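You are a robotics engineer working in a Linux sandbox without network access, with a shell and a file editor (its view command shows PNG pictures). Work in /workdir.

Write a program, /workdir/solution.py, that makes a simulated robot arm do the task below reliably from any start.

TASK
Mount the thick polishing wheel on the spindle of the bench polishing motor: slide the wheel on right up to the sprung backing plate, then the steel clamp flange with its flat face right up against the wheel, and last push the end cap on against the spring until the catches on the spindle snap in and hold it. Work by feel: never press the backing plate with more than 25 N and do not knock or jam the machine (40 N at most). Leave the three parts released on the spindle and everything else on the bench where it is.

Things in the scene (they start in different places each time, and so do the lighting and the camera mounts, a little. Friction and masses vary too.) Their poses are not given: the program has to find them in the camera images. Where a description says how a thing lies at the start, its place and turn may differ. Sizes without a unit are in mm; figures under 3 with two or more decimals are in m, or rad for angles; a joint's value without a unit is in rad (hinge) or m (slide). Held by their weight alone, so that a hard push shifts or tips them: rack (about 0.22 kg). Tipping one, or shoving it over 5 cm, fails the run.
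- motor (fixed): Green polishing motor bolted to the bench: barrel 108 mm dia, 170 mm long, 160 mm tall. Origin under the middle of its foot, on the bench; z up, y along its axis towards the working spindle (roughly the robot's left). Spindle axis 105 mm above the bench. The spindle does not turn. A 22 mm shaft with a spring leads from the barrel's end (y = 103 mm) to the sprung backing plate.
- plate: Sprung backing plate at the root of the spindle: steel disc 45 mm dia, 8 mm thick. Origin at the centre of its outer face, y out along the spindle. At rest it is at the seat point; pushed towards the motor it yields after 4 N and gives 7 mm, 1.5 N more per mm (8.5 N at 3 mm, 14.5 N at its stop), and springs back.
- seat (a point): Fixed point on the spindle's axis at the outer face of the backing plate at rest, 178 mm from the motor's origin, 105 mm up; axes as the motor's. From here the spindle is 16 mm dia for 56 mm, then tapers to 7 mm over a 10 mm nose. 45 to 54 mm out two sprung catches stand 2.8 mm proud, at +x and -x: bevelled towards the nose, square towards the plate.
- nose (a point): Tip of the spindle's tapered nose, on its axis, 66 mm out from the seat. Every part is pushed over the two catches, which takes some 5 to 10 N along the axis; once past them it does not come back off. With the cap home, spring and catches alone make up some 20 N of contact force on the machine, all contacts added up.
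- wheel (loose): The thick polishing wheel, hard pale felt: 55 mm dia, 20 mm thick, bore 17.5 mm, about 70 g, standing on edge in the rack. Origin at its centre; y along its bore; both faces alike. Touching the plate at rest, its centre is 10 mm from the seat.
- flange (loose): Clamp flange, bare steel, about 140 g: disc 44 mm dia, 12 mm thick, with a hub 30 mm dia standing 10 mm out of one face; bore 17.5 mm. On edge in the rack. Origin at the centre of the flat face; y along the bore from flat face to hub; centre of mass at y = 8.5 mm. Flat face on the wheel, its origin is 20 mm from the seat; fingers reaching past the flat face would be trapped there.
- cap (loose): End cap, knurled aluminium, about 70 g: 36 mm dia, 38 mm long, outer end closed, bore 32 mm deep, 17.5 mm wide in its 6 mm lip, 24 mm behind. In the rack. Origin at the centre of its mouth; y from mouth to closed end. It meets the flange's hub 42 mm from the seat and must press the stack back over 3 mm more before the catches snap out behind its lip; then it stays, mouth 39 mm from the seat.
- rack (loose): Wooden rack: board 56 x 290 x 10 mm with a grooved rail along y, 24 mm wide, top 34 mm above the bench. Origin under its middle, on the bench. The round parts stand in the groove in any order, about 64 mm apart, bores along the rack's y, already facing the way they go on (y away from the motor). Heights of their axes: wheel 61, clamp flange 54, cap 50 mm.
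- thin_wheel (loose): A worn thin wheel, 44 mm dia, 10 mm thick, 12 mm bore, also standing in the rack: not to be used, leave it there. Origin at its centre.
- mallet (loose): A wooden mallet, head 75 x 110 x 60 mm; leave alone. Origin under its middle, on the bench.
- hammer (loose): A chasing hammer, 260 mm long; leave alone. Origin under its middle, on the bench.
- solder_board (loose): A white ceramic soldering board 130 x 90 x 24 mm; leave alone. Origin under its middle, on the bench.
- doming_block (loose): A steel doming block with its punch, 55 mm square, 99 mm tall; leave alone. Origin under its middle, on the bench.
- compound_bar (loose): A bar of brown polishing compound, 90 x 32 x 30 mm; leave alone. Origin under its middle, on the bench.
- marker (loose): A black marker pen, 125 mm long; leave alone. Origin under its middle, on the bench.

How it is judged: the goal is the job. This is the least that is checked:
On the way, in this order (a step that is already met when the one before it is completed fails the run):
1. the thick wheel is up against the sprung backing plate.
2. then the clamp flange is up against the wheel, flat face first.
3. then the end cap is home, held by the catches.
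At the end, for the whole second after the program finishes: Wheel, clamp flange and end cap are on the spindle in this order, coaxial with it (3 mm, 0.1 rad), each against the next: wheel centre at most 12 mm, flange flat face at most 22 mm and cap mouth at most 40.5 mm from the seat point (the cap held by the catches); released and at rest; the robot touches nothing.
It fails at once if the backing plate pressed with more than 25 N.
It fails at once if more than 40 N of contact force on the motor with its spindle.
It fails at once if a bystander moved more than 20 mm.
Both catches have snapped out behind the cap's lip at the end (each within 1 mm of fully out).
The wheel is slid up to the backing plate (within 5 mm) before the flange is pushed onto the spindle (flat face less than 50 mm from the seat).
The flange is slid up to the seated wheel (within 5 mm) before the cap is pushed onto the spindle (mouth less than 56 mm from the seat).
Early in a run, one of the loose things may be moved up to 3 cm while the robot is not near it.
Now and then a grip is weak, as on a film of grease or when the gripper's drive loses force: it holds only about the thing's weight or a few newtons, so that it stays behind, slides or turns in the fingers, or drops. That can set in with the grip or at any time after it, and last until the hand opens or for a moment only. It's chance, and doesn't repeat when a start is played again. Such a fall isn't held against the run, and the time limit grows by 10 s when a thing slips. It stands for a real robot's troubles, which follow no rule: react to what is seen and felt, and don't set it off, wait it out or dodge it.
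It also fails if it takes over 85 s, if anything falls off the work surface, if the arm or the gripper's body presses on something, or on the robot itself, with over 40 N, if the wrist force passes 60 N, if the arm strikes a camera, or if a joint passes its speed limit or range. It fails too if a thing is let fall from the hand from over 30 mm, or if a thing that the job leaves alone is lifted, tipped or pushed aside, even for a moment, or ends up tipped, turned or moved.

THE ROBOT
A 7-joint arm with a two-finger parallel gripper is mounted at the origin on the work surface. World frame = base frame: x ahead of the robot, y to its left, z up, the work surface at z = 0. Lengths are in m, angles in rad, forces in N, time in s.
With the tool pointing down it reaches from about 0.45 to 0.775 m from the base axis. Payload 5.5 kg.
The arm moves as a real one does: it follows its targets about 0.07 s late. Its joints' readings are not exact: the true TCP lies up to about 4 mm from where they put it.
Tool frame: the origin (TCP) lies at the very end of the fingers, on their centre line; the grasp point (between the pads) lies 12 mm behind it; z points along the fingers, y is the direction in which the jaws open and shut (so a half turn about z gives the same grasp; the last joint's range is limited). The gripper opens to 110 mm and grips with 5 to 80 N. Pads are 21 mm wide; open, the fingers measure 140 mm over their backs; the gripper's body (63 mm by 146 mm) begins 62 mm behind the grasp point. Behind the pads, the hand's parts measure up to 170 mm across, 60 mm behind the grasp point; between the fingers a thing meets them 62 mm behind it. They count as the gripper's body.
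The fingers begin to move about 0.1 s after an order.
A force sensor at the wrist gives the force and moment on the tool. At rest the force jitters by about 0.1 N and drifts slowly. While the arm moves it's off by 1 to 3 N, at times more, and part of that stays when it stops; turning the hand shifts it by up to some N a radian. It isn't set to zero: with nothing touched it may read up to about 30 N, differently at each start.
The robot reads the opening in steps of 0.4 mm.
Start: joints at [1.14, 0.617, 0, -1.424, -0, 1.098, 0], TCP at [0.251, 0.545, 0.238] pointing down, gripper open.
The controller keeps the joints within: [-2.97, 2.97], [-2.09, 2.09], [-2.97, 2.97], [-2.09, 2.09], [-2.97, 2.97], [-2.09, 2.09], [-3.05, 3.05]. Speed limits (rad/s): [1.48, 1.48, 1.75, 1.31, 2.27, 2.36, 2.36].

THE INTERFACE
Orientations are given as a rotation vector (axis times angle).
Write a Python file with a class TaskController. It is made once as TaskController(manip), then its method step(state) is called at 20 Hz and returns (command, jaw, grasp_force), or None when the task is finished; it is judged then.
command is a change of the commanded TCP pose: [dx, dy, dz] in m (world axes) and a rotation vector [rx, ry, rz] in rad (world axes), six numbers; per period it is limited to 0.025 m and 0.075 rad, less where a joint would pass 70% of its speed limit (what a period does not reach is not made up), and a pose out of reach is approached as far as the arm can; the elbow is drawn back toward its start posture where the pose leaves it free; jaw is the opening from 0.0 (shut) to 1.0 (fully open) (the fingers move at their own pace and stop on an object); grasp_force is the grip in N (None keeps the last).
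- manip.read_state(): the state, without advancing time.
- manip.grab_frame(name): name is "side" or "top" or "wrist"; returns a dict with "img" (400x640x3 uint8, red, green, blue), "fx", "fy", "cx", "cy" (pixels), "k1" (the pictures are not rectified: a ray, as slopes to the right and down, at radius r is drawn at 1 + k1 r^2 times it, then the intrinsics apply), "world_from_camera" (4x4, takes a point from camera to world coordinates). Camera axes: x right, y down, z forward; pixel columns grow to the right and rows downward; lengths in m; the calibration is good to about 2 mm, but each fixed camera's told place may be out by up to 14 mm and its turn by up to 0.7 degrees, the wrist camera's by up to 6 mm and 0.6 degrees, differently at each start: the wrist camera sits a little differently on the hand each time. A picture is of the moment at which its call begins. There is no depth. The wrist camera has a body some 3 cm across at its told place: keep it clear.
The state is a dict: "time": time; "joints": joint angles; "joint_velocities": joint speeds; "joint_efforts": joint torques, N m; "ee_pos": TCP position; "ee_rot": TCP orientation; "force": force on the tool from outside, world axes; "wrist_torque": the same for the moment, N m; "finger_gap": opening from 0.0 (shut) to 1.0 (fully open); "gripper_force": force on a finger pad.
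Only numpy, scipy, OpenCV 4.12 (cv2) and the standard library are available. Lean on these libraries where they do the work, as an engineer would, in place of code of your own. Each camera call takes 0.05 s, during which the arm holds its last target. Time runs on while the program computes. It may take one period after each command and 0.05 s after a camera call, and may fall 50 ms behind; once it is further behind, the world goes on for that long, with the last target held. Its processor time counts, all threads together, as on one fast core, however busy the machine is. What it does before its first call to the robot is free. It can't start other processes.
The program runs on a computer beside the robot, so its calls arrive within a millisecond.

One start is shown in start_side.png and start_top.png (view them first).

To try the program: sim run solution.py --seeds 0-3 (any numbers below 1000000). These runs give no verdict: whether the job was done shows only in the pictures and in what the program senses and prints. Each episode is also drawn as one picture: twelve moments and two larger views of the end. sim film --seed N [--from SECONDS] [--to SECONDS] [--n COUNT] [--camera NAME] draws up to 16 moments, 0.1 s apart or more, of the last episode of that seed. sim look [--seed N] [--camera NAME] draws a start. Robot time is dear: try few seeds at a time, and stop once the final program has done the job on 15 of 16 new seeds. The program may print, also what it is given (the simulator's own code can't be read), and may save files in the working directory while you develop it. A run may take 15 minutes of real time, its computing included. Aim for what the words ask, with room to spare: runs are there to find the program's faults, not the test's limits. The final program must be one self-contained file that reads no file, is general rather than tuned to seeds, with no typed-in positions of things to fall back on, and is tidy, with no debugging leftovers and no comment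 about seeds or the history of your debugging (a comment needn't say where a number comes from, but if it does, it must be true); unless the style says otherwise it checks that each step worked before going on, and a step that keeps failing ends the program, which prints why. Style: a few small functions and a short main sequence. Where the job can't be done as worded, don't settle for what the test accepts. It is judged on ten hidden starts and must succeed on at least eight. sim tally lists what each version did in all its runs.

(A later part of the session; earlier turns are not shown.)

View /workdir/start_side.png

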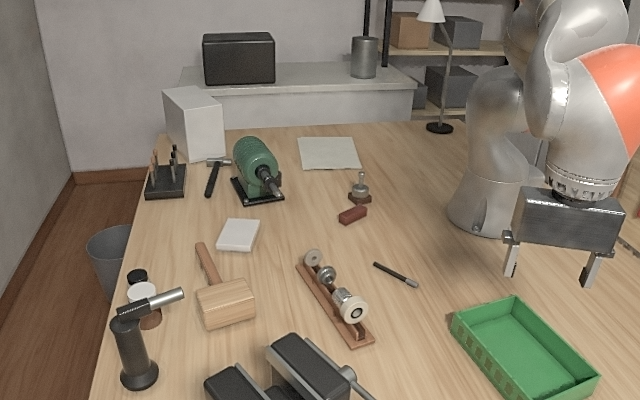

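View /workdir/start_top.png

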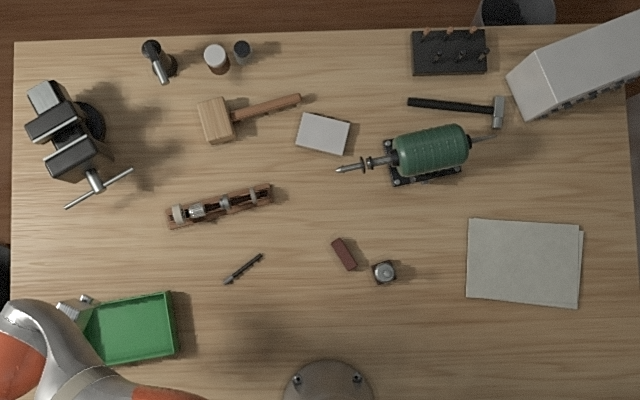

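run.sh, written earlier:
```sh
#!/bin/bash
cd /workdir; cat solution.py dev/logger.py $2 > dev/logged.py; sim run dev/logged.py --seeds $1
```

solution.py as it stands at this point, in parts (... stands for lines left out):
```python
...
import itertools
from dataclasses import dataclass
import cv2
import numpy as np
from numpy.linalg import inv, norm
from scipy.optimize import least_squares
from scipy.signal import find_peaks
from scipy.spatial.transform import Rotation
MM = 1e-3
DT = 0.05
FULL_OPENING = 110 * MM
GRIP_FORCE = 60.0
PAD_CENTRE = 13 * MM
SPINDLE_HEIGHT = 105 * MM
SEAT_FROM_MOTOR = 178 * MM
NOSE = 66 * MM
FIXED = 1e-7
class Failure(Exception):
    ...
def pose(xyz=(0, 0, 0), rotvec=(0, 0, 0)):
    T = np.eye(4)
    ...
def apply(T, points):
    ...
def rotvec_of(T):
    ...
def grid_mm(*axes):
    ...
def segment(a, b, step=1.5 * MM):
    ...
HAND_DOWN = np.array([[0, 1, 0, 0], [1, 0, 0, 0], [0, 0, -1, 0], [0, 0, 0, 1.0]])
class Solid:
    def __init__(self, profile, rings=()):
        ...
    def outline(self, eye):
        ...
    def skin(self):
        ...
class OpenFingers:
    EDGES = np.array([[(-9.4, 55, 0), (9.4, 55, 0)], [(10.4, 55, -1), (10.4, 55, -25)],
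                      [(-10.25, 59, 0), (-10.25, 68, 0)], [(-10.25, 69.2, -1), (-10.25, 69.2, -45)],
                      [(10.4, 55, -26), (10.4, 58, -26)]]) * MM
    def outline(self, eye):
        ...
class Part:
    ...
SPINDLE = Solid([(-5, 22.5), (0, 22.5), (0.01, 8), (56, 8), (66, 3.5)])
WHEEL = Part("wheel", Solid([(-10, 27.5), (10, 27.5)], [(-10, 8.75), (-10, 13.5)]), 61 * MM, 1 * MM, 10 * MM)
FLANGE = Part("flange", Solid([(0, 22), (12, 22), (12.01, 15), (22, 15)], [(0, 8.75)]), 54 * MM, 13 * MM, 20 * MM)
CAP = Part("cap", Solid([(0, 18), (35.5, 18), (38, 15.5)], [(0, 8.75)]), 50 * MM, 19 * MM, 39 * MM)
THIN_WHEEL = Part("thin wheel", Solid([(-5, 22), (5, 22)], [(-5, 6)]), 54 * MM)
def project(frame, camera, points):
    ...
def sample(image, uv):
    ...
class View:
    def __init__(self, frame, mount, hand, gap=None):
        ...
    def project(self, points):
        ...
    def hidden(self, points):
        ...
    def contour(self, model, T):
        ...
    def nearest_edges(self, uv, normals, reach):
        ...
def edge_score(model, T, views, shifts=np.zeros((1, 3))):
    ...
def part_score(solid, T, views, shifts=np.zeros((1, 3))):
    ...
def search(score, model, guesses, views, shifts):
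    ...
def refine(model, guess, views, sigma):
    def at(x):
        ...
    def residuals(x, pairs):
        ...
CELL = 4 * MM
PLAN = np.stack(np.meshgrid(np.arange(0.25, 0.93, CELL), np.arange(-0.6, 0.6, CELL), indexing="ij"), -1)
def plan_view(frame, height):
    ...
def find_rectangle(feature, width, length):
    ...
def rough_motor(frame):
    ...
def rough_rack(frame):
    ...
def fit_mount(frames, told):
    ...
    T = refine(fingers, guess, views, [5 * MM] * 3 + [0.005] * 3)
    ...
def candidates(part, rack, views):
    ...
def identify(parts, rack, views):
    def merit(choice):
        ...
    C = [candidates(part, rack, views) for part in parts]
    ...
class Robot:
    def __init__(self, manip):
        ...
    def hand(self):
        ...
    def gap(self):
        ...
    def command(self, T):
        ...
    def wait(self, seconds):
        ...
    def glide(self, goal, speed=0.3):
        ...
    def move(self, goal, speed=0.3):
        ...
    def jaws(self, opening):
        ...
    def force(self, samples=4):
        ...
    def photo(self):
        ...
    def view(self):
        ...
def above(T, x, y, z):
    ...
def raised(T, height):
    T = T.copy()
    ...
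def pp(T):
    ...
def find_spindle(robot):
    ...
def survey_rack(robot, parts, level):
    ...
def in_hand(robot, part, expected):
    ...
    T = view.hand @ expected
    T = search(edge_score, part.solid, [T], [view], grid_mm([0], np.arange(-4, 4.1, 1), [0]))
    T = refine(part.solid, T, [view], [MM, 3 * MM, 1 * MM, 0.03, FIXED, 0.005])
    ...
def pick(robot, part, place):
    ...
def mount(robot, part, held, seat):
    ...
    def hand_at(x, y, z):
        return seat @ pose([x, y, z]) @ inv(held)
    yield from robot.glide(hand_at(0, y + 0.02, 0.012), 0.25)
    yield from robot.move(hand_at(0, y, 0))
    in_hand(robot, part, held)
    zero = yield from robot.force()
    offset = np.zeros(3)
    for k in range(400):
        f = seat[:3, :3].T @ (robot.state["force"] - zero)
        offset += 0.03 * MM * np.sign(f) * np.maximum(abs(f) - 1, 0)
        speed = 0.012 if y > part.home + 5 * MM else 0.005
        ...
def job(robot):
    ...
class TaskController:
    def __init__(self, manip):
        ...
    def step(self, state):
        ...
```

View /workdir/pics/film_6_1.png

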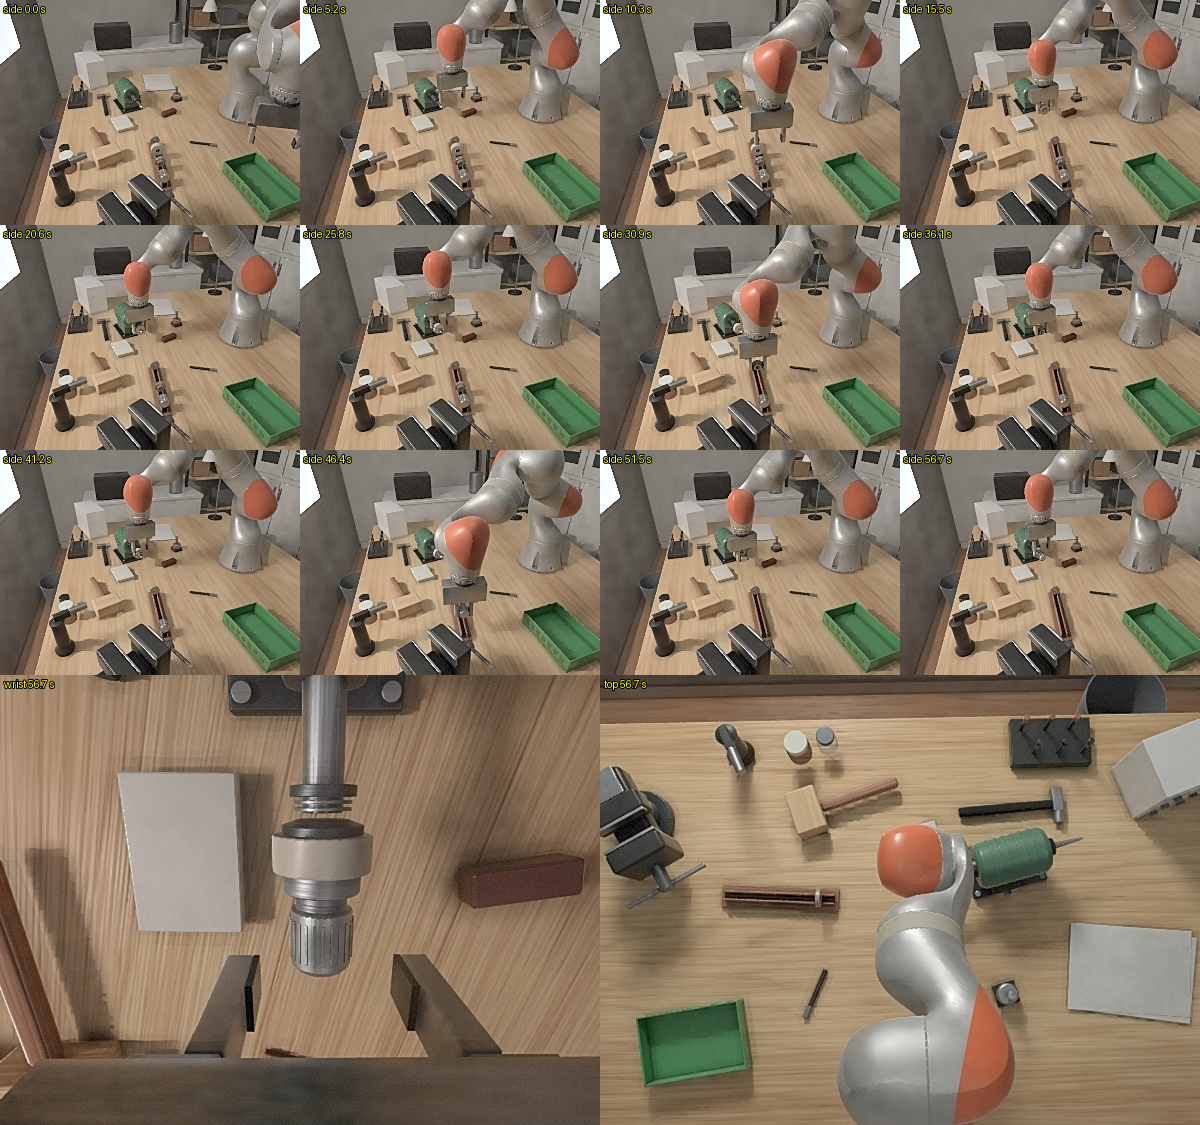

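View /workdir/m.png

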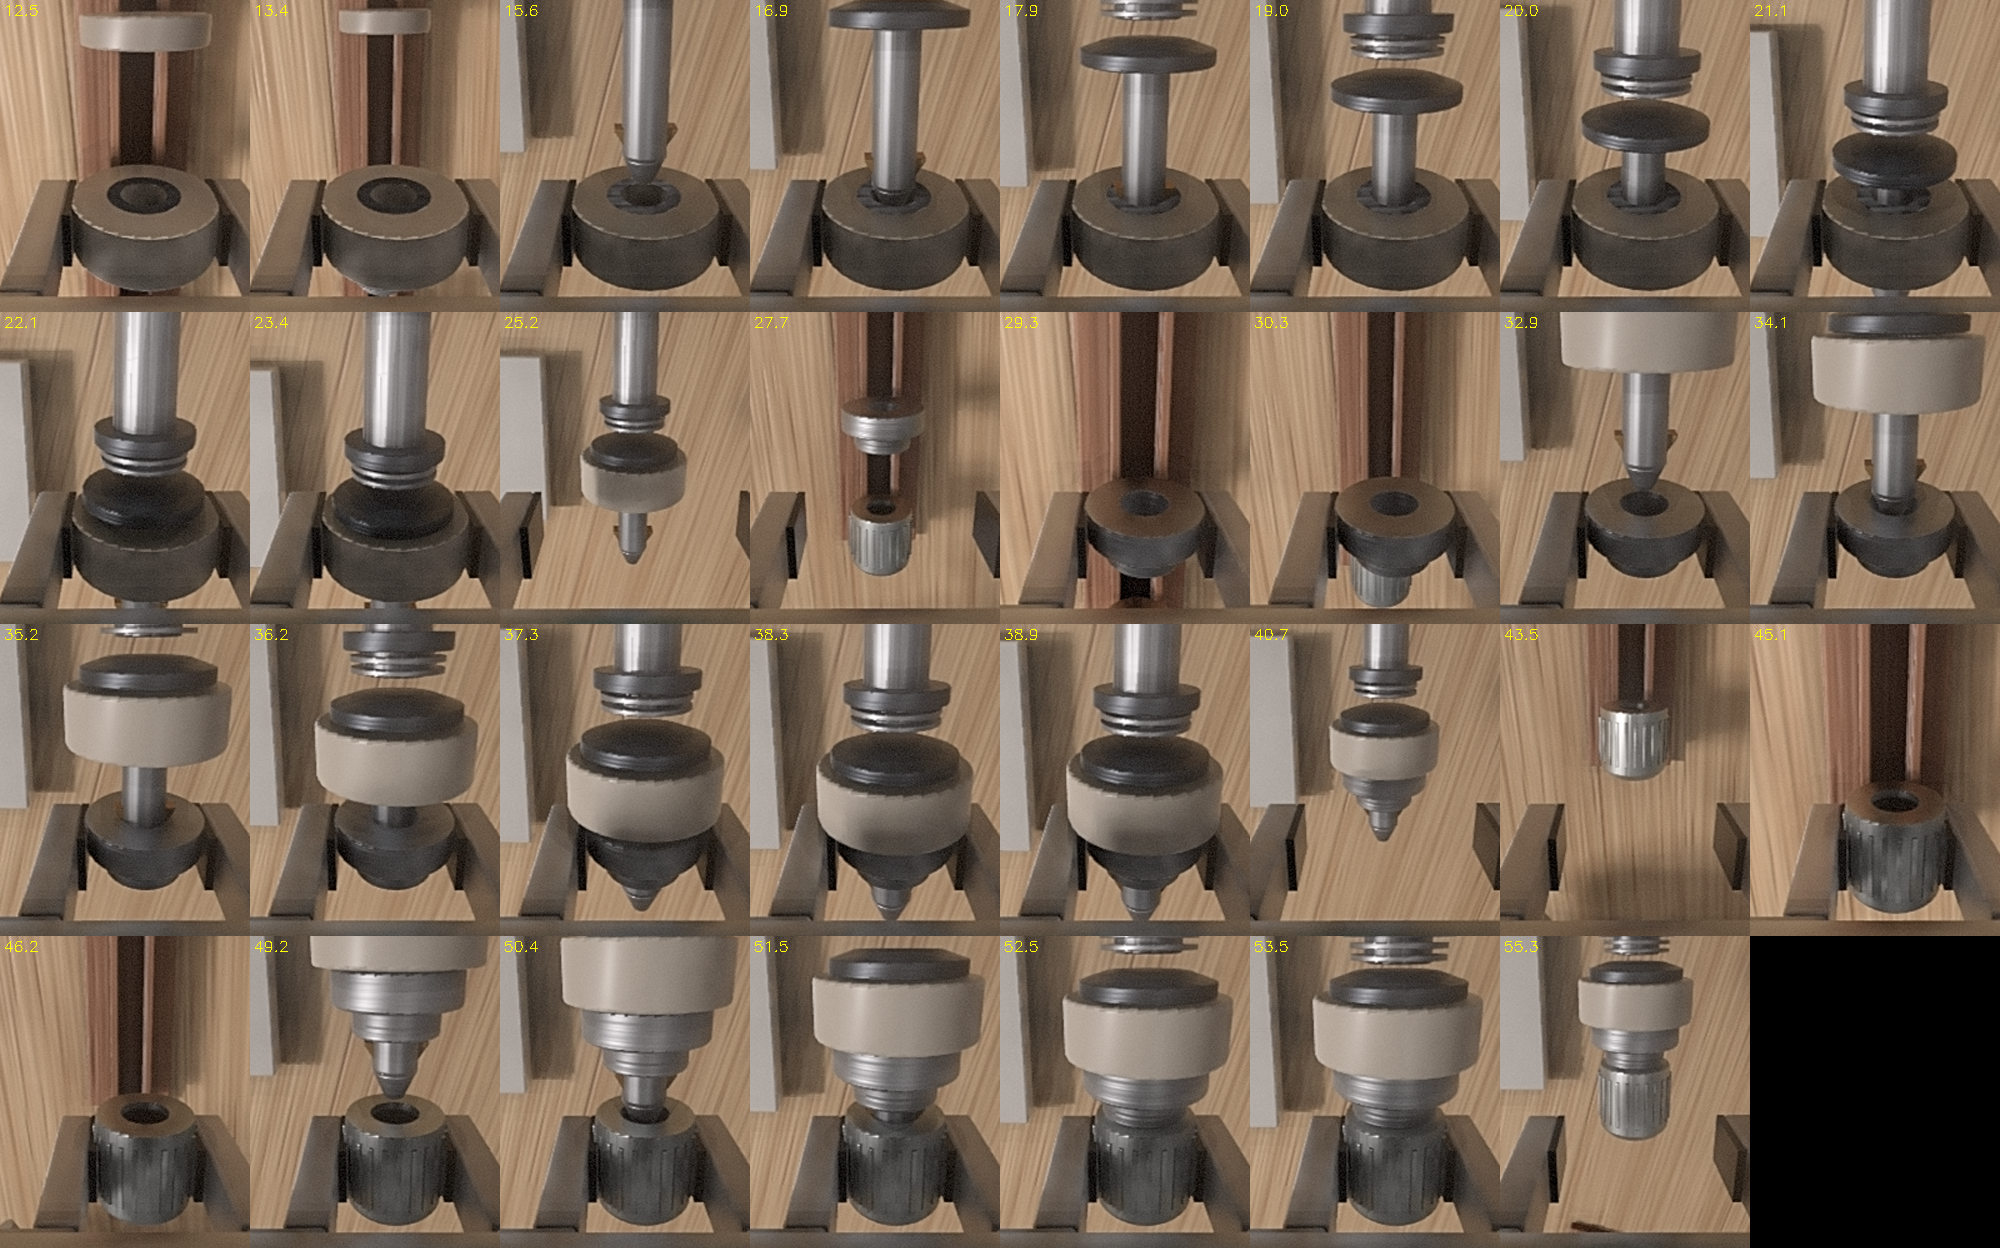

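```bash
cd /workdir; sed -i '/print("   ins/d; /print("   back/d' solution.py; sed -i 's/speed = 0.012 if y > part.home + 5 \* MM else 0.005/speed = 0.018 if y > part.home + 4 * MM else 0.006/' solution.py; time ./run.sh 2-9 > o.txt; grep -v "\[(" o.txt | cut -c1-110
```

```text
seed 2: ran (50.82 s, 1.07 s of it while the program computed)
  peaks (forces smoothed over 0.04 s; joint_speed as a share of its limit): {'wrist_N': 10.08, 'joint_speed': 
  printed:
    fingers [0.815]
    seat [531.8 -93.2 105.7  -0.2  -0.    8.8] [0.592] [-0.6 -2.2 -1.   0.1 -0.1 -0.4]
    wheel [496.2 233.4  61.9  -0.   -0.  -10.3] [0.557]
    flange [520.2 360.7  54.3  -0.    0.   -9.9] [0.468]
    cap [508.8 299.5  51.2  -0.    0.  -10.5] [0.506]
    thin wheel [484.4 168.   56.    0.   -0.  -11.2] [0.289]
    yaw -10.557148985549453
    wheel hover [ 0.8 -0.1 -0.   0.  -0.  -0. ] [0.586]
      in hand 12.62 [-0.2  0.8 -0.7  0.4  0.  -0. ] [0.6] 0.05247746606334842
      in hand 13.52 [-0.   0.4 -0.1  0.5 -0.  -0.4] [0.58] 0.05247746606334842
      in hand 15.57 [-0.3  1.4 -1.5  0.7  0.  -0. ] [0.55] 0.05247746606334842
      in hand 16.82 [-0.5  1.9 -2.3 -0.6 -0.   0.1] [0.41] 0.05247746606334842
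      in hand 17.87 [-0.5  2.1 -2.3 -0.4 -0.  -0. ] [0.44] 0.05247746606334842
      in hand 18.92 [-0.5  2.  -2.1 -0.3  0.  -0.1] [0.45] 0.05247746606334842
      in hand 19.97 [-0.  -0.1 -0.7 -2.4  0.  -0. ] [0.38] 0.05247746606334842
      in hand 21.02 [-0.2  1.  -1.5 -1.3  0.  -0. ] [0.41] 0.05247746606334842
    flange hover [ 1.5  0.1 -0.  -0.  -0.  -0. ] [0.462]
      in hand 27.12 [-0.6  2.9 -2.9 -3.6  0.  -0. ] [0.54] 0.042210135746606335
      in hand 28.12 [-0.6  2.1 -1.9 -3.6  0.  -0. ] [0.54] 0.042210135746606335
      in hand 30.97 [-0.6  2.5 -2.3 -3.1 -0.   0. ] [0.55] 0.042210135746606335
      in hand 32.22 [-0.7  2.5 -2.5 -2.8  0.   0.1] [0.43] 0.042210135746606335
      in hand 33.27 [-0.8  2.2 -2.  -3.9 -0.   0.1] [0.46] 0.042210135746606335
      in hand 34.32 [-0.6  1.  -0.7 -3.2  0.  -0.1] [0.28] 0.042210135746606335
      in hand 35.27 [-0.4  0.9 -0.7 -1.6  0.  -0. ] [0.21] 0.042210135746606335
    cap hover [ 0.4  0.5 -0.   0.   0.  -0. ] [0.464]
      in hand 41.07 [-0.7  2.1 -3.4 -1.3  0.   0. ] [0.49] 0.03460470588235295
      in hand 42.07 [-0.1  0.4  0.4  0.9 -0.   0.4] [0.49] 0.03460470588235295
      in hand 44.57 [-0.1  0.9 -0.3  0.7  0.   0.3] [0.5] 0.03460470588235295
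      in hand 45.82 [-0.3  1.2 -0.6  0.5 -0.   0.1] [0.41] 0.03460470588235295
      in hand 46.87 [-0.5  1.8 -2.7 -1.7  0.   1.6] [0.38] 0.03460470588235295
      in hand 47.67 [-0.5  1.8 -2.7 -1.6 -0.   1.7] [0.39] 0.03460470588235295
    saved data/r53787.pkl
seed 3: ran (51.65 s, 0.9 s of it while the program computed)
  peaks (forces smoothed over 0.04 s; joint_speed as a share of its limit): {'wrist_N': 17.04, 'joint_speed': 
  printed:
    fingers [0.813]
    seat [ 536.6 -183.1  105.2   -0.     0.     2.6] [0.632] [-0.3  1.7  3.5  0.2  0.2  0.1]
    wheel [465.3 144.4  64.8  -0.    0.  -11.5] [0.646]
    flange [491.8 274.2  55.5  -0.    0.  -11.7] [0.443]
    cap [478.4 210.   52.4  -0.    0.  -11.8] [0.58]
    thin wheel [505.1 338.4  55.7   0.    0.  -12. ] [0.553]
    yaw -11.589032578117
    wheel hover [ 0.6 -0.9 -0.   0.   0.   0. ] [0.492]
      in hand 13.25 [-0.5  1.5 -4.7 -0.9  0.   0.2] [0.55] 0.05247746606334842
      in hand 14.15 [-0.6  1.6 -4.8 -0.4  0.   0.3] [0.58] 0.05247746606334842
      in hand 16.25 [-0.7  2.7 -5.6 -0.3 -0.  -0.1] [0.57] 0.05247746606334842
      in hand 17.5 [-0.7  2.9 -5.9 -1.5  0.   0. ] [0.45] 0.05247746606334842
      in hand 18.55 [-0.7  2.6 -5.5 -0.3 -0.  -0.2] [0.47] 0.05247746606334842
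      in hand 19.6 [-0.7  2.7 -5.7 -0.4  0.   0. ] [0.49] 0.05247746606334842
      in hand 20.65 [ 1.2 -3.8 -0.1  0.1 -0.  -0.1] [0.32] 0.05247746606334842
      in hand 21.8 [-0.5  0.8 -4.6 -2.6  0.   0.1] [0.39] 0.05247746606334842
    flange hover [ 0.6  0.1 -0.  -0.  -0.  -0. ] [0.504]
      in hand 27.95 [-0.4  1.4 -1.6 -2.1 -0.  -0.1] [0.49] 0.042210135746606335
      in hand 28.9 [-0.8  2.7 -3.9 -3.5  0.  -0. ] [0.58] 0.042210135746606335
      in hand 31.8 [-0.7  2.9 -4.  -3.   0.   0. ] [0.54] 0.042210135746606335
      in hand 33.05 [-0.8  3.  -4.1 -3.   0.   0. ] [0.46] 0.042210135746606335
      in hand 34.1 [-0.9  2.9 -4.  -3.2  0.   0. ] [0.51] 0.042210135746606335
      in hand 35.15 [-0.9  2.7 -3.9 -3.4 -0.  -0. ] [0.3] 0.042210135746606335
      in hand 36.1 [-0.7  2.1 -3.4 -1.3 -0.   0. ] [0.21] 0.042210135746606335
    cap hover [ 0.3  0.1 -0.   0.   0.  -0. ] [0.488]
      in hand 41.9 [-0.5  0.9 -1.1  0.8 -0.  -0.1] [0.5] 0.03460470588235295
      in hand 42.9 [ 0.3 -0.3  1.   1.1 -0.  -0. ] [0.48] 0.03460470588235295
      in hand 45.4 [-0.2  0.6 -0.7  0.6  0.   0.2] [0.5] 0.03460470588235295
      in hand 46.65 [-0.2  0.7 -0.3  0.1  0.   0. ] [0.42] 0.03460470588235295
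      in hand 47.7 [-0.1 -0.   0.1 -0.8 -0.  -0. ] [0.33] 0.03460470588235295
      in hand 48.5 [-0.2 -0.  -0.  -0.8 -0.   0. ] [0.35] 0.03460470588235295
    saved data/r43457.pkl
seed 4: ran (52.75 s, 0.9 s of it while the program computed)
  peaks (forces smoothed over 0.04 s; joint_speed as a share of its limit): {'wrist_N': 9.63, 'joint_speed': 0
  printed:
    fingers [0.811]
    seat [608.5 -95.2 105.4  -0.4   0.  -13.3] [0.593] [ 0.5  4.6 -3.3  0.3 -0.   0.4]
    wheel [503.8 408.   61.2  -0.   -0.  -10.9] [0.606]
    flange [479.3 282.5  54.5  -0.    0.  -11.5] [0.442]
    cap [491.5 344.3  51.4  -0.   -0.  -12.1] [0.484]
    thin wheel [466.7 217.2  60.   -0.   -0.  -11.3] [0.61]
    yaw -11.011497156872357
    wheel hover [ 0.8  0.4 -0.   0.  -0.  -0.1] [0.554]
      in hand 13.1 [-0.1  0.3  0.7  0.3 -0.  -0.2] [0.57] 0.05247746606334842
      in hand 14.0 [-0.2  0.1  0.4 -0.7  0.  -0.1] [0.57] 0.05247746606334842
      in hand 17.2 [-0.5  1.2 -0.3  0.1 -0.   0.1] [0.5] 0.05247746606334842
      in hand 18.45 [-0.8  1.2 -1.  -0.9  0.   0.8] [0.34] 0.05247746606334842
      in hand 19.5 [-0.6  1.3 -0.5  0.1 -0.   0.1] [0.41] 0.05247746606334842
      in hand 20.55 [-0.5  1.1 -0.3  0.1  0.   0.1] [0.45] 0.05247746606334842
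      in hand 21.6 [-0.5  0.7 -0.2 -0.6 -0.   0.3] [0.38] 0.05247746606334842
      in hand 22.65 [-0.5 -0.3 -0.2 -2.3  0.   0.3] [0.39] 0.05247746606334842
    flange hover [ 0.3  0.2 -0.  -0.  -0.   0. ] [0.512]
      in hand 28.5 [-0.5  1.3 -0.9 -2.4  0.  -0.4] [0.54] 0.042210135746606335
      in hand 29.5 [-0.6  2.5 -3.3 -3.5  0.  -0.1] [0.5] 0.042210135746606335
      in hand 32.15 [-0.8  2.8 -3.7 -3.4  0.  -0. ] [0.53] 0.042210135746606335
      in hand 33.4 [-0.8  2.7 -3.7 -3.5 -0.  -0. ] [0.44] 0.042210135746606335
      in hand 34.45 [-0.8  2.7 -3.6 -3.6  0.   0. ] [0.47] 0.042210135746606335
      in hand 35.5 [-0.5 -0.5  0.3 -4.2 -0.   0.1] [0.25] 0.042210135746606335
      in hand 36.45 [-1.   1.1 -1.5 -4.2  0.  -0.1] [0.25] 0.042210135746606335
    cap hover [-0.3  0.9 -0.   0.  -0.   0.1] [0.455]
      in hand 42.55 [ 0.  -0.   1.4  0.7 -0.  -0.1] [0.46] 0.03460470588235295
      in hand 43.55 [-0.3  0.8 -0.1 -0.  -0.   0.2] [0.51] 0.03460470588235295
      in hand 46.5 [-0.2  0.6  0.3  0.2  0.   0.2] [0.45] 0.03460470588235295
      in hand 47.75 [-0.5  2.  -2.6 -1.3 -0.  -0.2] [0.39] 0.03460470588235295
      in hand 48.8 [-0.5  1.8 -2.6 -1.3 -0.  -0.1] [0.28] 0.03460470588235295
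      in hand 49.6 [-0.5  2.  -2.8 -0.9 -0.  -0.2] [0.27] 0.03460470588235295
    saved data/r56772.pkl
seed 5: ran (51.26 s, 1.01 s of it while the program computed)
  peaks (forces smoothed over 0.04 s; joint_speed as a share of its limit): {'wrist_N': 19.5, 'joint_speed': 0
  printed:
    fingers [0.81]
    seat [561.  -86.6 104.9   0.   -0.   -6.8] [0.634] [-1.4  6.2 -0.2  0.   0.  -0.2]
    wheel [443.8 385.4  61.3  -0.    0.  -15.8] [0.604]
    flange [427.8 326.3  55.2   0.    0.  -15.7] [0.45]
    cap [394.6 206.1  54.3  -0.    0.  -15.3] [0.465]
    thin wheel [410.9 267.9  56.6  -0.    0.  -15.4] [0.528]
    yaw -15.44277225799568
    wheel hover [ 1.1  0.5 -0.   0.   0.  -1. ] [0.527]
      in hand 12.81 [0.2 0.3 0.4 0.4 0.  0.1] [0.56] 0.05247746606334842
      in hand 13.71 [-0.4  1.3 -3.3  0.   0.   0. ] [0.57] 0.05247746606334842
      in hand 16.76 [-0.2  0.8 -2.9 -0.7  0.  -0. ] [0.53] 0.05247746606334842
      in hand 18.01 [-0.3  1.  -3.2 -1.5  0.  -0. ] [0.37] 0.05247746606334842
      in hand 19.06 [-0.5  1.7 -3.6 -0.1  0.   0. ] [0.45] 0.05247746606334842
      in hand 20.11 [-0.6  1.7 -3.8 -0.2  0.   0.2] [0.51] 0.05247746606334842
      in hand 21.16 [ 0.8 -3.2  0.3 -0.7 -0.   0.1] [0.35] 0.05247746606334842
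      in hand 22.21 [-0.2  0.6 -3.  -1.4  0.   0. ] [0.39] 0.05247746606334842
    flange hover [ 0.6  0.2 -0.  -0.  -0.  -0.1] [0.454]
      in hand 28.21 [-0.4  1.8 -2.4 -1.8  0.   0.5] [0.53] 0.042210135746606335
      in hand 29.16 [-0.7  2.5 -3.9 -2.4 -0.   0.1] [0.54] 0.042210135746606335
      in hand 31.96 [-0.7  2.6 -3.9 -2.3 -0.   0.2] [0.58] 0.042210135746606335
      in hand 33.21 [-0.7  2.7 -3.9 -2.8 -0.   0.4] [0.46] 0.042210135746606335
      in hand 34.26 [-0.7  2.8 -4.2 -2.8 -0.   0.4] [0.47] 0.042210135746606335
      in hand 35.31 [-0.3 -0.2 -0.4 -3.1 -0.  -0.1] [0.24] 0.042210135746606335
      in hand 36.26 [-0.3  0.5 -1.3 -1.  -0.  -0. ] [0.2] 0.042210135746606335
    cap hover [ 0.4 -0.5  0.   0.  -0.  -0.1] [0.459]
      in hand 41.66 [-0.1  0.8 -3.1  0.7  0.   0. ] [0.49] 0.03460470588235295
      in hand 42.66 [ 0.1  0.7 -2.7  0.2  0.   0.1] [0.54] 0.03460470588235295
      in hand 44.91 [-0.1  1.  -3.3  0.5 -0.   0. ] [0.54] 0.03460470588235295
      in hand 46.16 [-0.1  1.2 -2.9 -0.2  0.   0. ] [0.38] 0.03460470588235295
      in hand 47.21 [-0.3  0.8 -4.5 -2.7  0.   0.5] [0.28] 0.03460470588235295
      in hand 48.11 [-0.5  1.3 -5.4 -2.1 -0.   0.1] [0.26] 0.03460470588235295
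    saved data/r22111.pkl
seed 6: ran (52.12 s, 0.87 s of it while the program computed)
  peaks (forces smoothed over 0.04 s; joint_speed as a share of its limit): {'wrist_N': 10.7, 'joint_speed': 0
  printed:
    fingers [0.795]
    seat [ 548.6 -108.8  105.5   -0.4    0.    -3.8] [0.629] [-1.8  0.8  5.   0.3  0.1  0.2]
    wheel [523.3 351.5  62.5  -0.   -0.   -5.6] [0.615]
    flange [510.7 224.8  55.3  -0.    0.   -6. ] [0.314]
    cap [528.8 415.6  48.   -0.   -0.   -3.5] [0.538]
    thin wheel [518.1 294.2  57.2   0.    0.   -5.9] [0.562]
    yaw -5.4194781058877215
    wheel hover [ 0.5  0.2 -0.   0.   0.   0.1] [0.575]
      in hand 12.92 [-0.5  1.2 -1.7  0.2  0.  -0.2] [0.55] 0.05247746606334842
      in hand 13.82 [-0.5  1.1 -1.6  0.1  0.  -0.2] [0.51] 0.05247746606334842
      in hand 16.67 [-0.8  1.5 -2.4 -0.2  0.   0.9] [0.53] 0.05247746606334842
      in hand 17.92 [-0.9  1.8 -2.5 -0.4 -0.   0.6] [0.4] 0.05247746606334842
      in hand 18.97 [-0.8  2.3 -3.2 -0.4 -0.   0.1] [0.43] 0.05247746606334842
      in hand 20.02 [-0.9  1.4 -2.4 -1.1 -0.   0.9] [0.44] 0.05247746606334842
      in hand 21.07 [-0.6  0.7 -1.9 -1.4  0.   0. ] [0.34] 0.05247746606334842
      in hand 22.12 [-0.6  0.7 -1.9 -1.2  0.   0.1] [0.41] 0.05247746606334842
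    flange hover [ 0.4 -0.1 -0.  -0.  -0.   0. ] [0.481]
      in hand 27.62 [-0.4  1.6 -1.9 -1.8 -0.  -0.1] [0.58] 0.042210135746606335
      in hand 28.57 [-0.5  2.  -2.5 -2.4  0.  -0.4] [0.57] 0.042210135746606335
      in hand 30.72 [-0.9  2.9 -3.8 -2.9 -0.  -0. ] [0.58] 0.042210135746606335
      in hand 31.97 [-0.9  3.  -3.8 -3.1 -0.  -0.1] [0.46] 0.042210135746606335
      in hand 33.02 [-0.9  2.9 -3.7 -3.2  0.  -0. ] [0.49] 0.042210135746606335
      in hand 34.07 [-0.5  1.3 -1.8 -2.1  0.   0. ] [0.28] 0.042210135746606335
      in hand 35.02 [-0.2 -0.  -0.5 -1.3 -0.   0.1] [0.23] 0.042210135746606335
    cap hover [ 1.5  0.3 -0.  -0.  -0.  -0.1] [0.46]
      in hand 41.52 [-0.7  1.3  0.3 -0.6  0.  -0.7] [0.57] 0.03460470588235295
      in hand 42.57 [-0.6  0.8  1.3 -0.1  0.  -0.4] [0.57] 0.03460470588235295
      in hand 45.87 [-0.6  1.4 -2.6 -0.1 -0.  -0.3] [0.55] 0.03460470588235295
      in hand 47.12 [-0.7  1.6 -2.8 -0.7 -0.  -0.5] [0.47] 0.03460470588235295
      in hand 48.17 [-0.7  0.4 -1.4 -1.4 -0.  -0.6] [0.37] 0.03460470588235295
      in hand 48.97 [-0.8  1.  -1.9 -1.4 -0.  -0.8] [0.36] 0.03460470588235295
    saved data/r61177.pkl
seed 7: ran (51.84 s, 0.89 s of it while the program computed)
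  peaks (forces smoothed over 0.04 s; joint_speed as a share of its limit): {'wrist_N': 18.27, 'joint_speed': 
  printed:
    fingers [0.816]
    seat [648.4 -96.7 105.2  -0.2   0.   -8.7] [0.625] [ 2.9  1.9  2.2  0.4 -0.3  0.3]
    wheel [555.5 220.5  64.5  -0.    0.   11.3] [0.637]
    flange [542.4 283.5  54.9  -0.   -0.   11.4] [0.414]
    cap [530.2 347.3  52.3  -0.   -0.   10.7] [0.516]
    thin wheel [518.2 405.9  55.1   0.    0.   11.7] [0.554]
    yaw 11.313878110632121
    wheel hover [ 0.3 -1.1 -0.   0.  -0.  -0.1] [0.539]
      in hand 13.34 [-0.5  1.7 -4.2  0.1 -0.   0. ] [0.58] 0.05247746606334842
      in hand 14.24 [-0.2  1.1 -3.1  0.2 -0.  -0.1] [0.59] 0.05247746606334842
      in hand 16.34 [-0.6  2.6 -5.6 -0.3 -0.   0.1] [0.58] 0.05247746606334842
      in hand 17.59 [-0.7  2.7 -5.6 -0.9  0.  -0. ] [0.44] 0.05247746606334842
      in hand 18.64 [-0.7  2.3 -4.8 -0.1 -0.   0.3] [0.46] 0.05247746606334842
      in hand 19.69 [-0.7  2.7 -5.6 -0.3  0.  -0. ] [0.5] 0.05247746606334842
      in hand 20.74 [ 0.7 -3.4 -0.2 -0.8 -0.  -0.1] [0.36] 0.05247746606334842
      in hand 21.84 [-0.7  0.8 -4.3 -1.7  0.   0.1] [0.45] 0.05247746606334842
    flange hover [ 0.5 -0.2 -0.  -0.   0.  -0. ] [0.496]
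      in hand 27.64 [-0.4  0.9 -0.9 -1.2  0.  -0.3] [0.57] 0.042210135746606335
      in hand 28.64 [-0.6  2.1 -3.  -2.4 -0.  -0.2] [0.56] 0.042210135746606335
      in hand 31.19 [-0.7  2.6 -3.8 -2.7 -0.  -0. ] [0.59] 0.042210135746606335
      in hand 32.44 [-0.8  2.6 -3.7 -2.9  0.  -0. ] [0.46] 0.042210135746606335
      in hand 33.49 [-0.7  2.4 -3.5 -3.  -0.  -0.1] [0.5] 0.042210135746606335
      in hand 34.54 [-0.6  2.  -3.  -2.5  0.  -0. ] [0.27] 0.042210135746606335
      in hand 35.49 [ 0.1 -1.2  0.8 -2.5 -0.   1.4] [0.2] 0.042210135746606335
    cap hover [-0.2  0.2 -0.  -0.   0.   0. ] [0.49]
      in hand 41.59 [-0.8  2.3 -4.5 -0.2  0.   0.8] [0.53] 0.03460470588235295
      in hand 42.59 [-0.1  0.  -0.1  0.3 -0.  -0. ] [0.54] 0.03460470588235295
      in hand 45.54 [-0.2  0.6 -3.9  0.5  0.  -0.4] [0.43] 0.03460470588235295
      in hand 46.79 [-0.3  0.3 -2.   0.2 -0.  -0.6] [0.29] 0.03460470588235295
      in hand 47.84 [-0.4  1.  -4.1  0.3 -0.  -0.9] [0.32] 0.03460470588235295
      in hand 48.69 [-0.4  0.1 -1.9  1.1  0.  -1.9] [0.25] 0.03460470588235295
    saved data/r64380.pkl
seed 8: ran (48.67 s, 0.97 s of it while the program computed)
  peaks (forces smoothed over 0.04 s; joint_speed as a share of its limit): {'wrist_N': 18.39, 'joint_speed': 
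  printed:
    fingers [0.823]
    seat [482.4 -39.6 104.9  -0.3   0.    9.3] [0.607] [ 2.9  0.2  1.7  0.2 -0.3 -0.3]
    wheel [509.1 424.7  61.6  -0.    0.   -3.8] [0.637]
    flange [495.3 237.2  55.8  -0.   -0.   -4.3] [0.34]
    cap [499.6 297.2  52.    0.    0.   -4.4] [0.533]
    thin wheel [505.  364.5  56.3   0.    0.   -4.5] [0.557]
    yaw -4.263683076648215
    wheel hover [ 0.7  0.2 -0.   0.  -0.  -0.1] [0.578]
      in hand 12.27 [-0.2  0.4  0.3  0.3 -0.  -0. ] [0.6] 0.05247746606334842
      in hand 13.17 [-0.3  0.5  0.   0.3  0.   0. ] [0.6] 0.05247746606334842
      in hand 16.02 [-0.4  1.3 -0.4 -0.3 -0.   0.1] [0.51] 0.05247746606334842
      in hand 17.27 [-0.4  1.3 -0.5 -0.2  0.   0. ] [0.37] 0.05247746606334842
      in hand 18.32 [-0.5  1.5 -0.7 -0.5  0.   0.1] [0.41] 0.05247746606334842
      in hand 19.37 [-0.3  1.2 -0.2  0.   0.   0.1] [0.42] 0.05247746606334842
      in hand 20.42 [-0.3  0.5 -0.1 -0.7  0.   0.1] [0.38] 0.05247746606334842
      in hand 21.47 [-0.4  0.2 -0.5 -2.1  0.   0.4] [0.43] 0.05247746606334842
    flange hover [ 0.4 -0.5 -0.  -0.  -0.  -0. ] [0.528]
      in hand 26.72 [-0.4  1.6 -2.3 -1.8 -0.  -0.2] [0.58] 0.042210135746606335
      in hand 27.67 [-0.6  2.7 -5.9 -3.3  0.  -0.3] [0.58] 0.042210135746606335
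      in hand 29.47 [-0.6  3.1 -6.4 -3.2 -0.   0. ] [0.56] 0.042210135746606335
      in hand 30.72 [-0.6  3.2 -6.1 -5.  -0.   0.1] [0.46] 0.042210135746606335
      in hand 31.77 [-0.6  3.1 -6.3 -3.9  0.   0. ] [0.49] 0.042210135746606335
      in hand 32.82 [-0.4  1.  -4.1 -2.4 -0.   0. ] [0.27] 0.042210135746606335
      in hand 33.77 [-0.1 -3.   1.1 -3.4 -0.  -0. ] [0.18] 0.042210135746606335
    cap hover [ 0.   0.2  0.   0.  -0.   0. ] [0.486]
      in hand 39.27 [-0.1  0.1  0.2  0.9 -0.  -0.1] [0.49] 0.03460470588235295
      in hand 40.27 [-0.1  0.3 -0.1  0.8 -0.   0.1] [0.46] 0.03460470588235295
      in hand 42.42 [-0.1  0.5 -0.2  1.   0.   0.1] [0.45] 0.03460470588235295
      in hand 43.67 [-0.3  1.  -0.7 -0.1 -0.  -0.1] [0.4] 0.03460470588235295
      in hand 44.72 [-0.2  0.6 -0.1 -0.1 -0.  -0. ] [0.28] 0.03460470588235295
      in hand 45.52 [-0.2  0.7 -0.3 -0.2 -0.  -0.3] [0.29] 0.03460470588235295
    saved data/r27835.pkl
seed 9: ran (52.09 s, 0.94 s of it while the program computed)
  peaks (forces smoothed over 0.04 s; joint_speed as a share of its limit): {'wrist_N': 10.27, 'joint_speed': 
  printed:
    fingers [0.807]
    seat [ 537.3 -129.1  105.8   -0.6   -0.1    9.1] [0.588] [-1.7  0.9  2.4 -0.1 -0.1  0. ]
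    wheel [473.9 421.9  61.5   0.    0.   13.9] [0.635]
    flange [505.3 299.4  55.6  -0.   -0.   14.6] [0.441]
    cap [522.5 233.4  51.7  -0.   -0.   14.3] [0.381]
    thin wheel [489.8 359.3  56.5   0.   -0.   14.4] [0.486]
    yaw 14.47166970467873
    wheel hover [ 0.7  0.3 -0.   0.   0.  -0.7] [0.52]
      in hand 13.19 [-0.5  1.  -0.4 -0.2  0.   1. ] [0.6] 0.05247746606334842
      in hand 14.09 [-0.5  0.9 -0.5 -0.3  0.   1.1] [0.59] 0.05247746606334842
      in hand 17.49 [-0.4  1.2 -0.2  0.  -0.   0.4] [0.47] 0.05247746606334842
      in hand 18.74 [-0.5  1.4 -0.5 -0.1 -0.   0.5] [0.35] 0.05247746606334842
      in hand 19.79 [-0.5  1.4 -0.6 -0.2 -0.   0.7] [0.38] 0.05247746606334842
      in hand 20.84 [-0.5  1.3 -0.6 -0.1 -0.   0.6] [0.41] 0.05247746606334842
      in hand 21.89 [-0.5  1.  -0.4 -0.6  0.   0.7] [0.35] 0.05247746606334842
      in hand 22.94 [-0.6  1.1 -0.7 -1.1 -0.   1. ] [0.38] 0.05247746606334842
    flange hover [ 0.7  0.1 -0.  -0.  -0.  -0. ] [0.433]
      in hand 28.94 [-0.4  1.5 -1.8 -1.8  0.   0.2] [0.44] 0.042210135746606335
      in hand 29.89 [-0.4  1.7 -2.2 -2.4  0.   0. ] [0.51] 0.042210135746606335
      in hand 32.59 [-0.5  2.4 -3.1 -2.4 -0.   0.2] [0.49] 0.042210135746606335
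      in hand 33.84 [-0.8  2.7 -3.5 -2.8  0.   0.2] [0.39] 0.042210135746606335
      in hand 34.89 [-0.8  2.6 -3.5 -3.3  0.   0.7] [0.42] 0.042210135746606335
      in hand 35.94 [-0.4  0.4 -0.9 -2.8 -0.  -0.1] [0.24] 0.042210135746606335
      in hand 36.89 [-0.2 -0.  -0.6 -0.6 -0.  -0. ] [0.19] 0.042210135746606335
    cap hover [ 0.2  0.6  0.   0.  -0.  -0.3] [0.344]
      in hand 42.54 [-0.1  1.  -0.8  1.2  0.   0.2] [0.37] 0.03460470588235295
      in hand 43.54 [-0.   0.6 -0.2  0.4  0.   0.1] [0.45] 0.03460470588235295
      in hand 45.84 [-0.2  1.  -0.7  0.6 -0.   0.1] [0.46] 0.03460470588235295
      in hand 47.09 [-0.2  1.1 -0.8  0.5  0.   0.2] [0.33] 0.03460470588235295
      in hand 48.14 [-0.6  1.3 -2.7 -2.6 -0.   0.7] [0.21] 0.03460470588235295
      in hand 48.94 [-0.4 -0.  -1.  -3.   0.   0.9] [0.22] 0.03460470588235295
    saved data/r31724.pkl
seed 2 drawn, picture: /workdir/pics/film_14_2.png
seed 3 drawn, picture: /workdir/pics/film_14_3.png
seed 4 drawn, picture: /workdir/pics/film_14_4.png
seed 5 drawn, picture: /workdir/pics/film_14_5.png
seed 6 drawn, picture: /workdir/pics/film_14_6.png
seed 7 drawn, picture: /workdir/pics/film_14_7.png
seed 8 drawn, picture: /workdir/pics/film_14_8.png
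seed 9 drawn, picture: /workdir/pics/film_14_9.png
8 run

real	3m12.628s
user	0m0.017s
sys	0m0.018s
```

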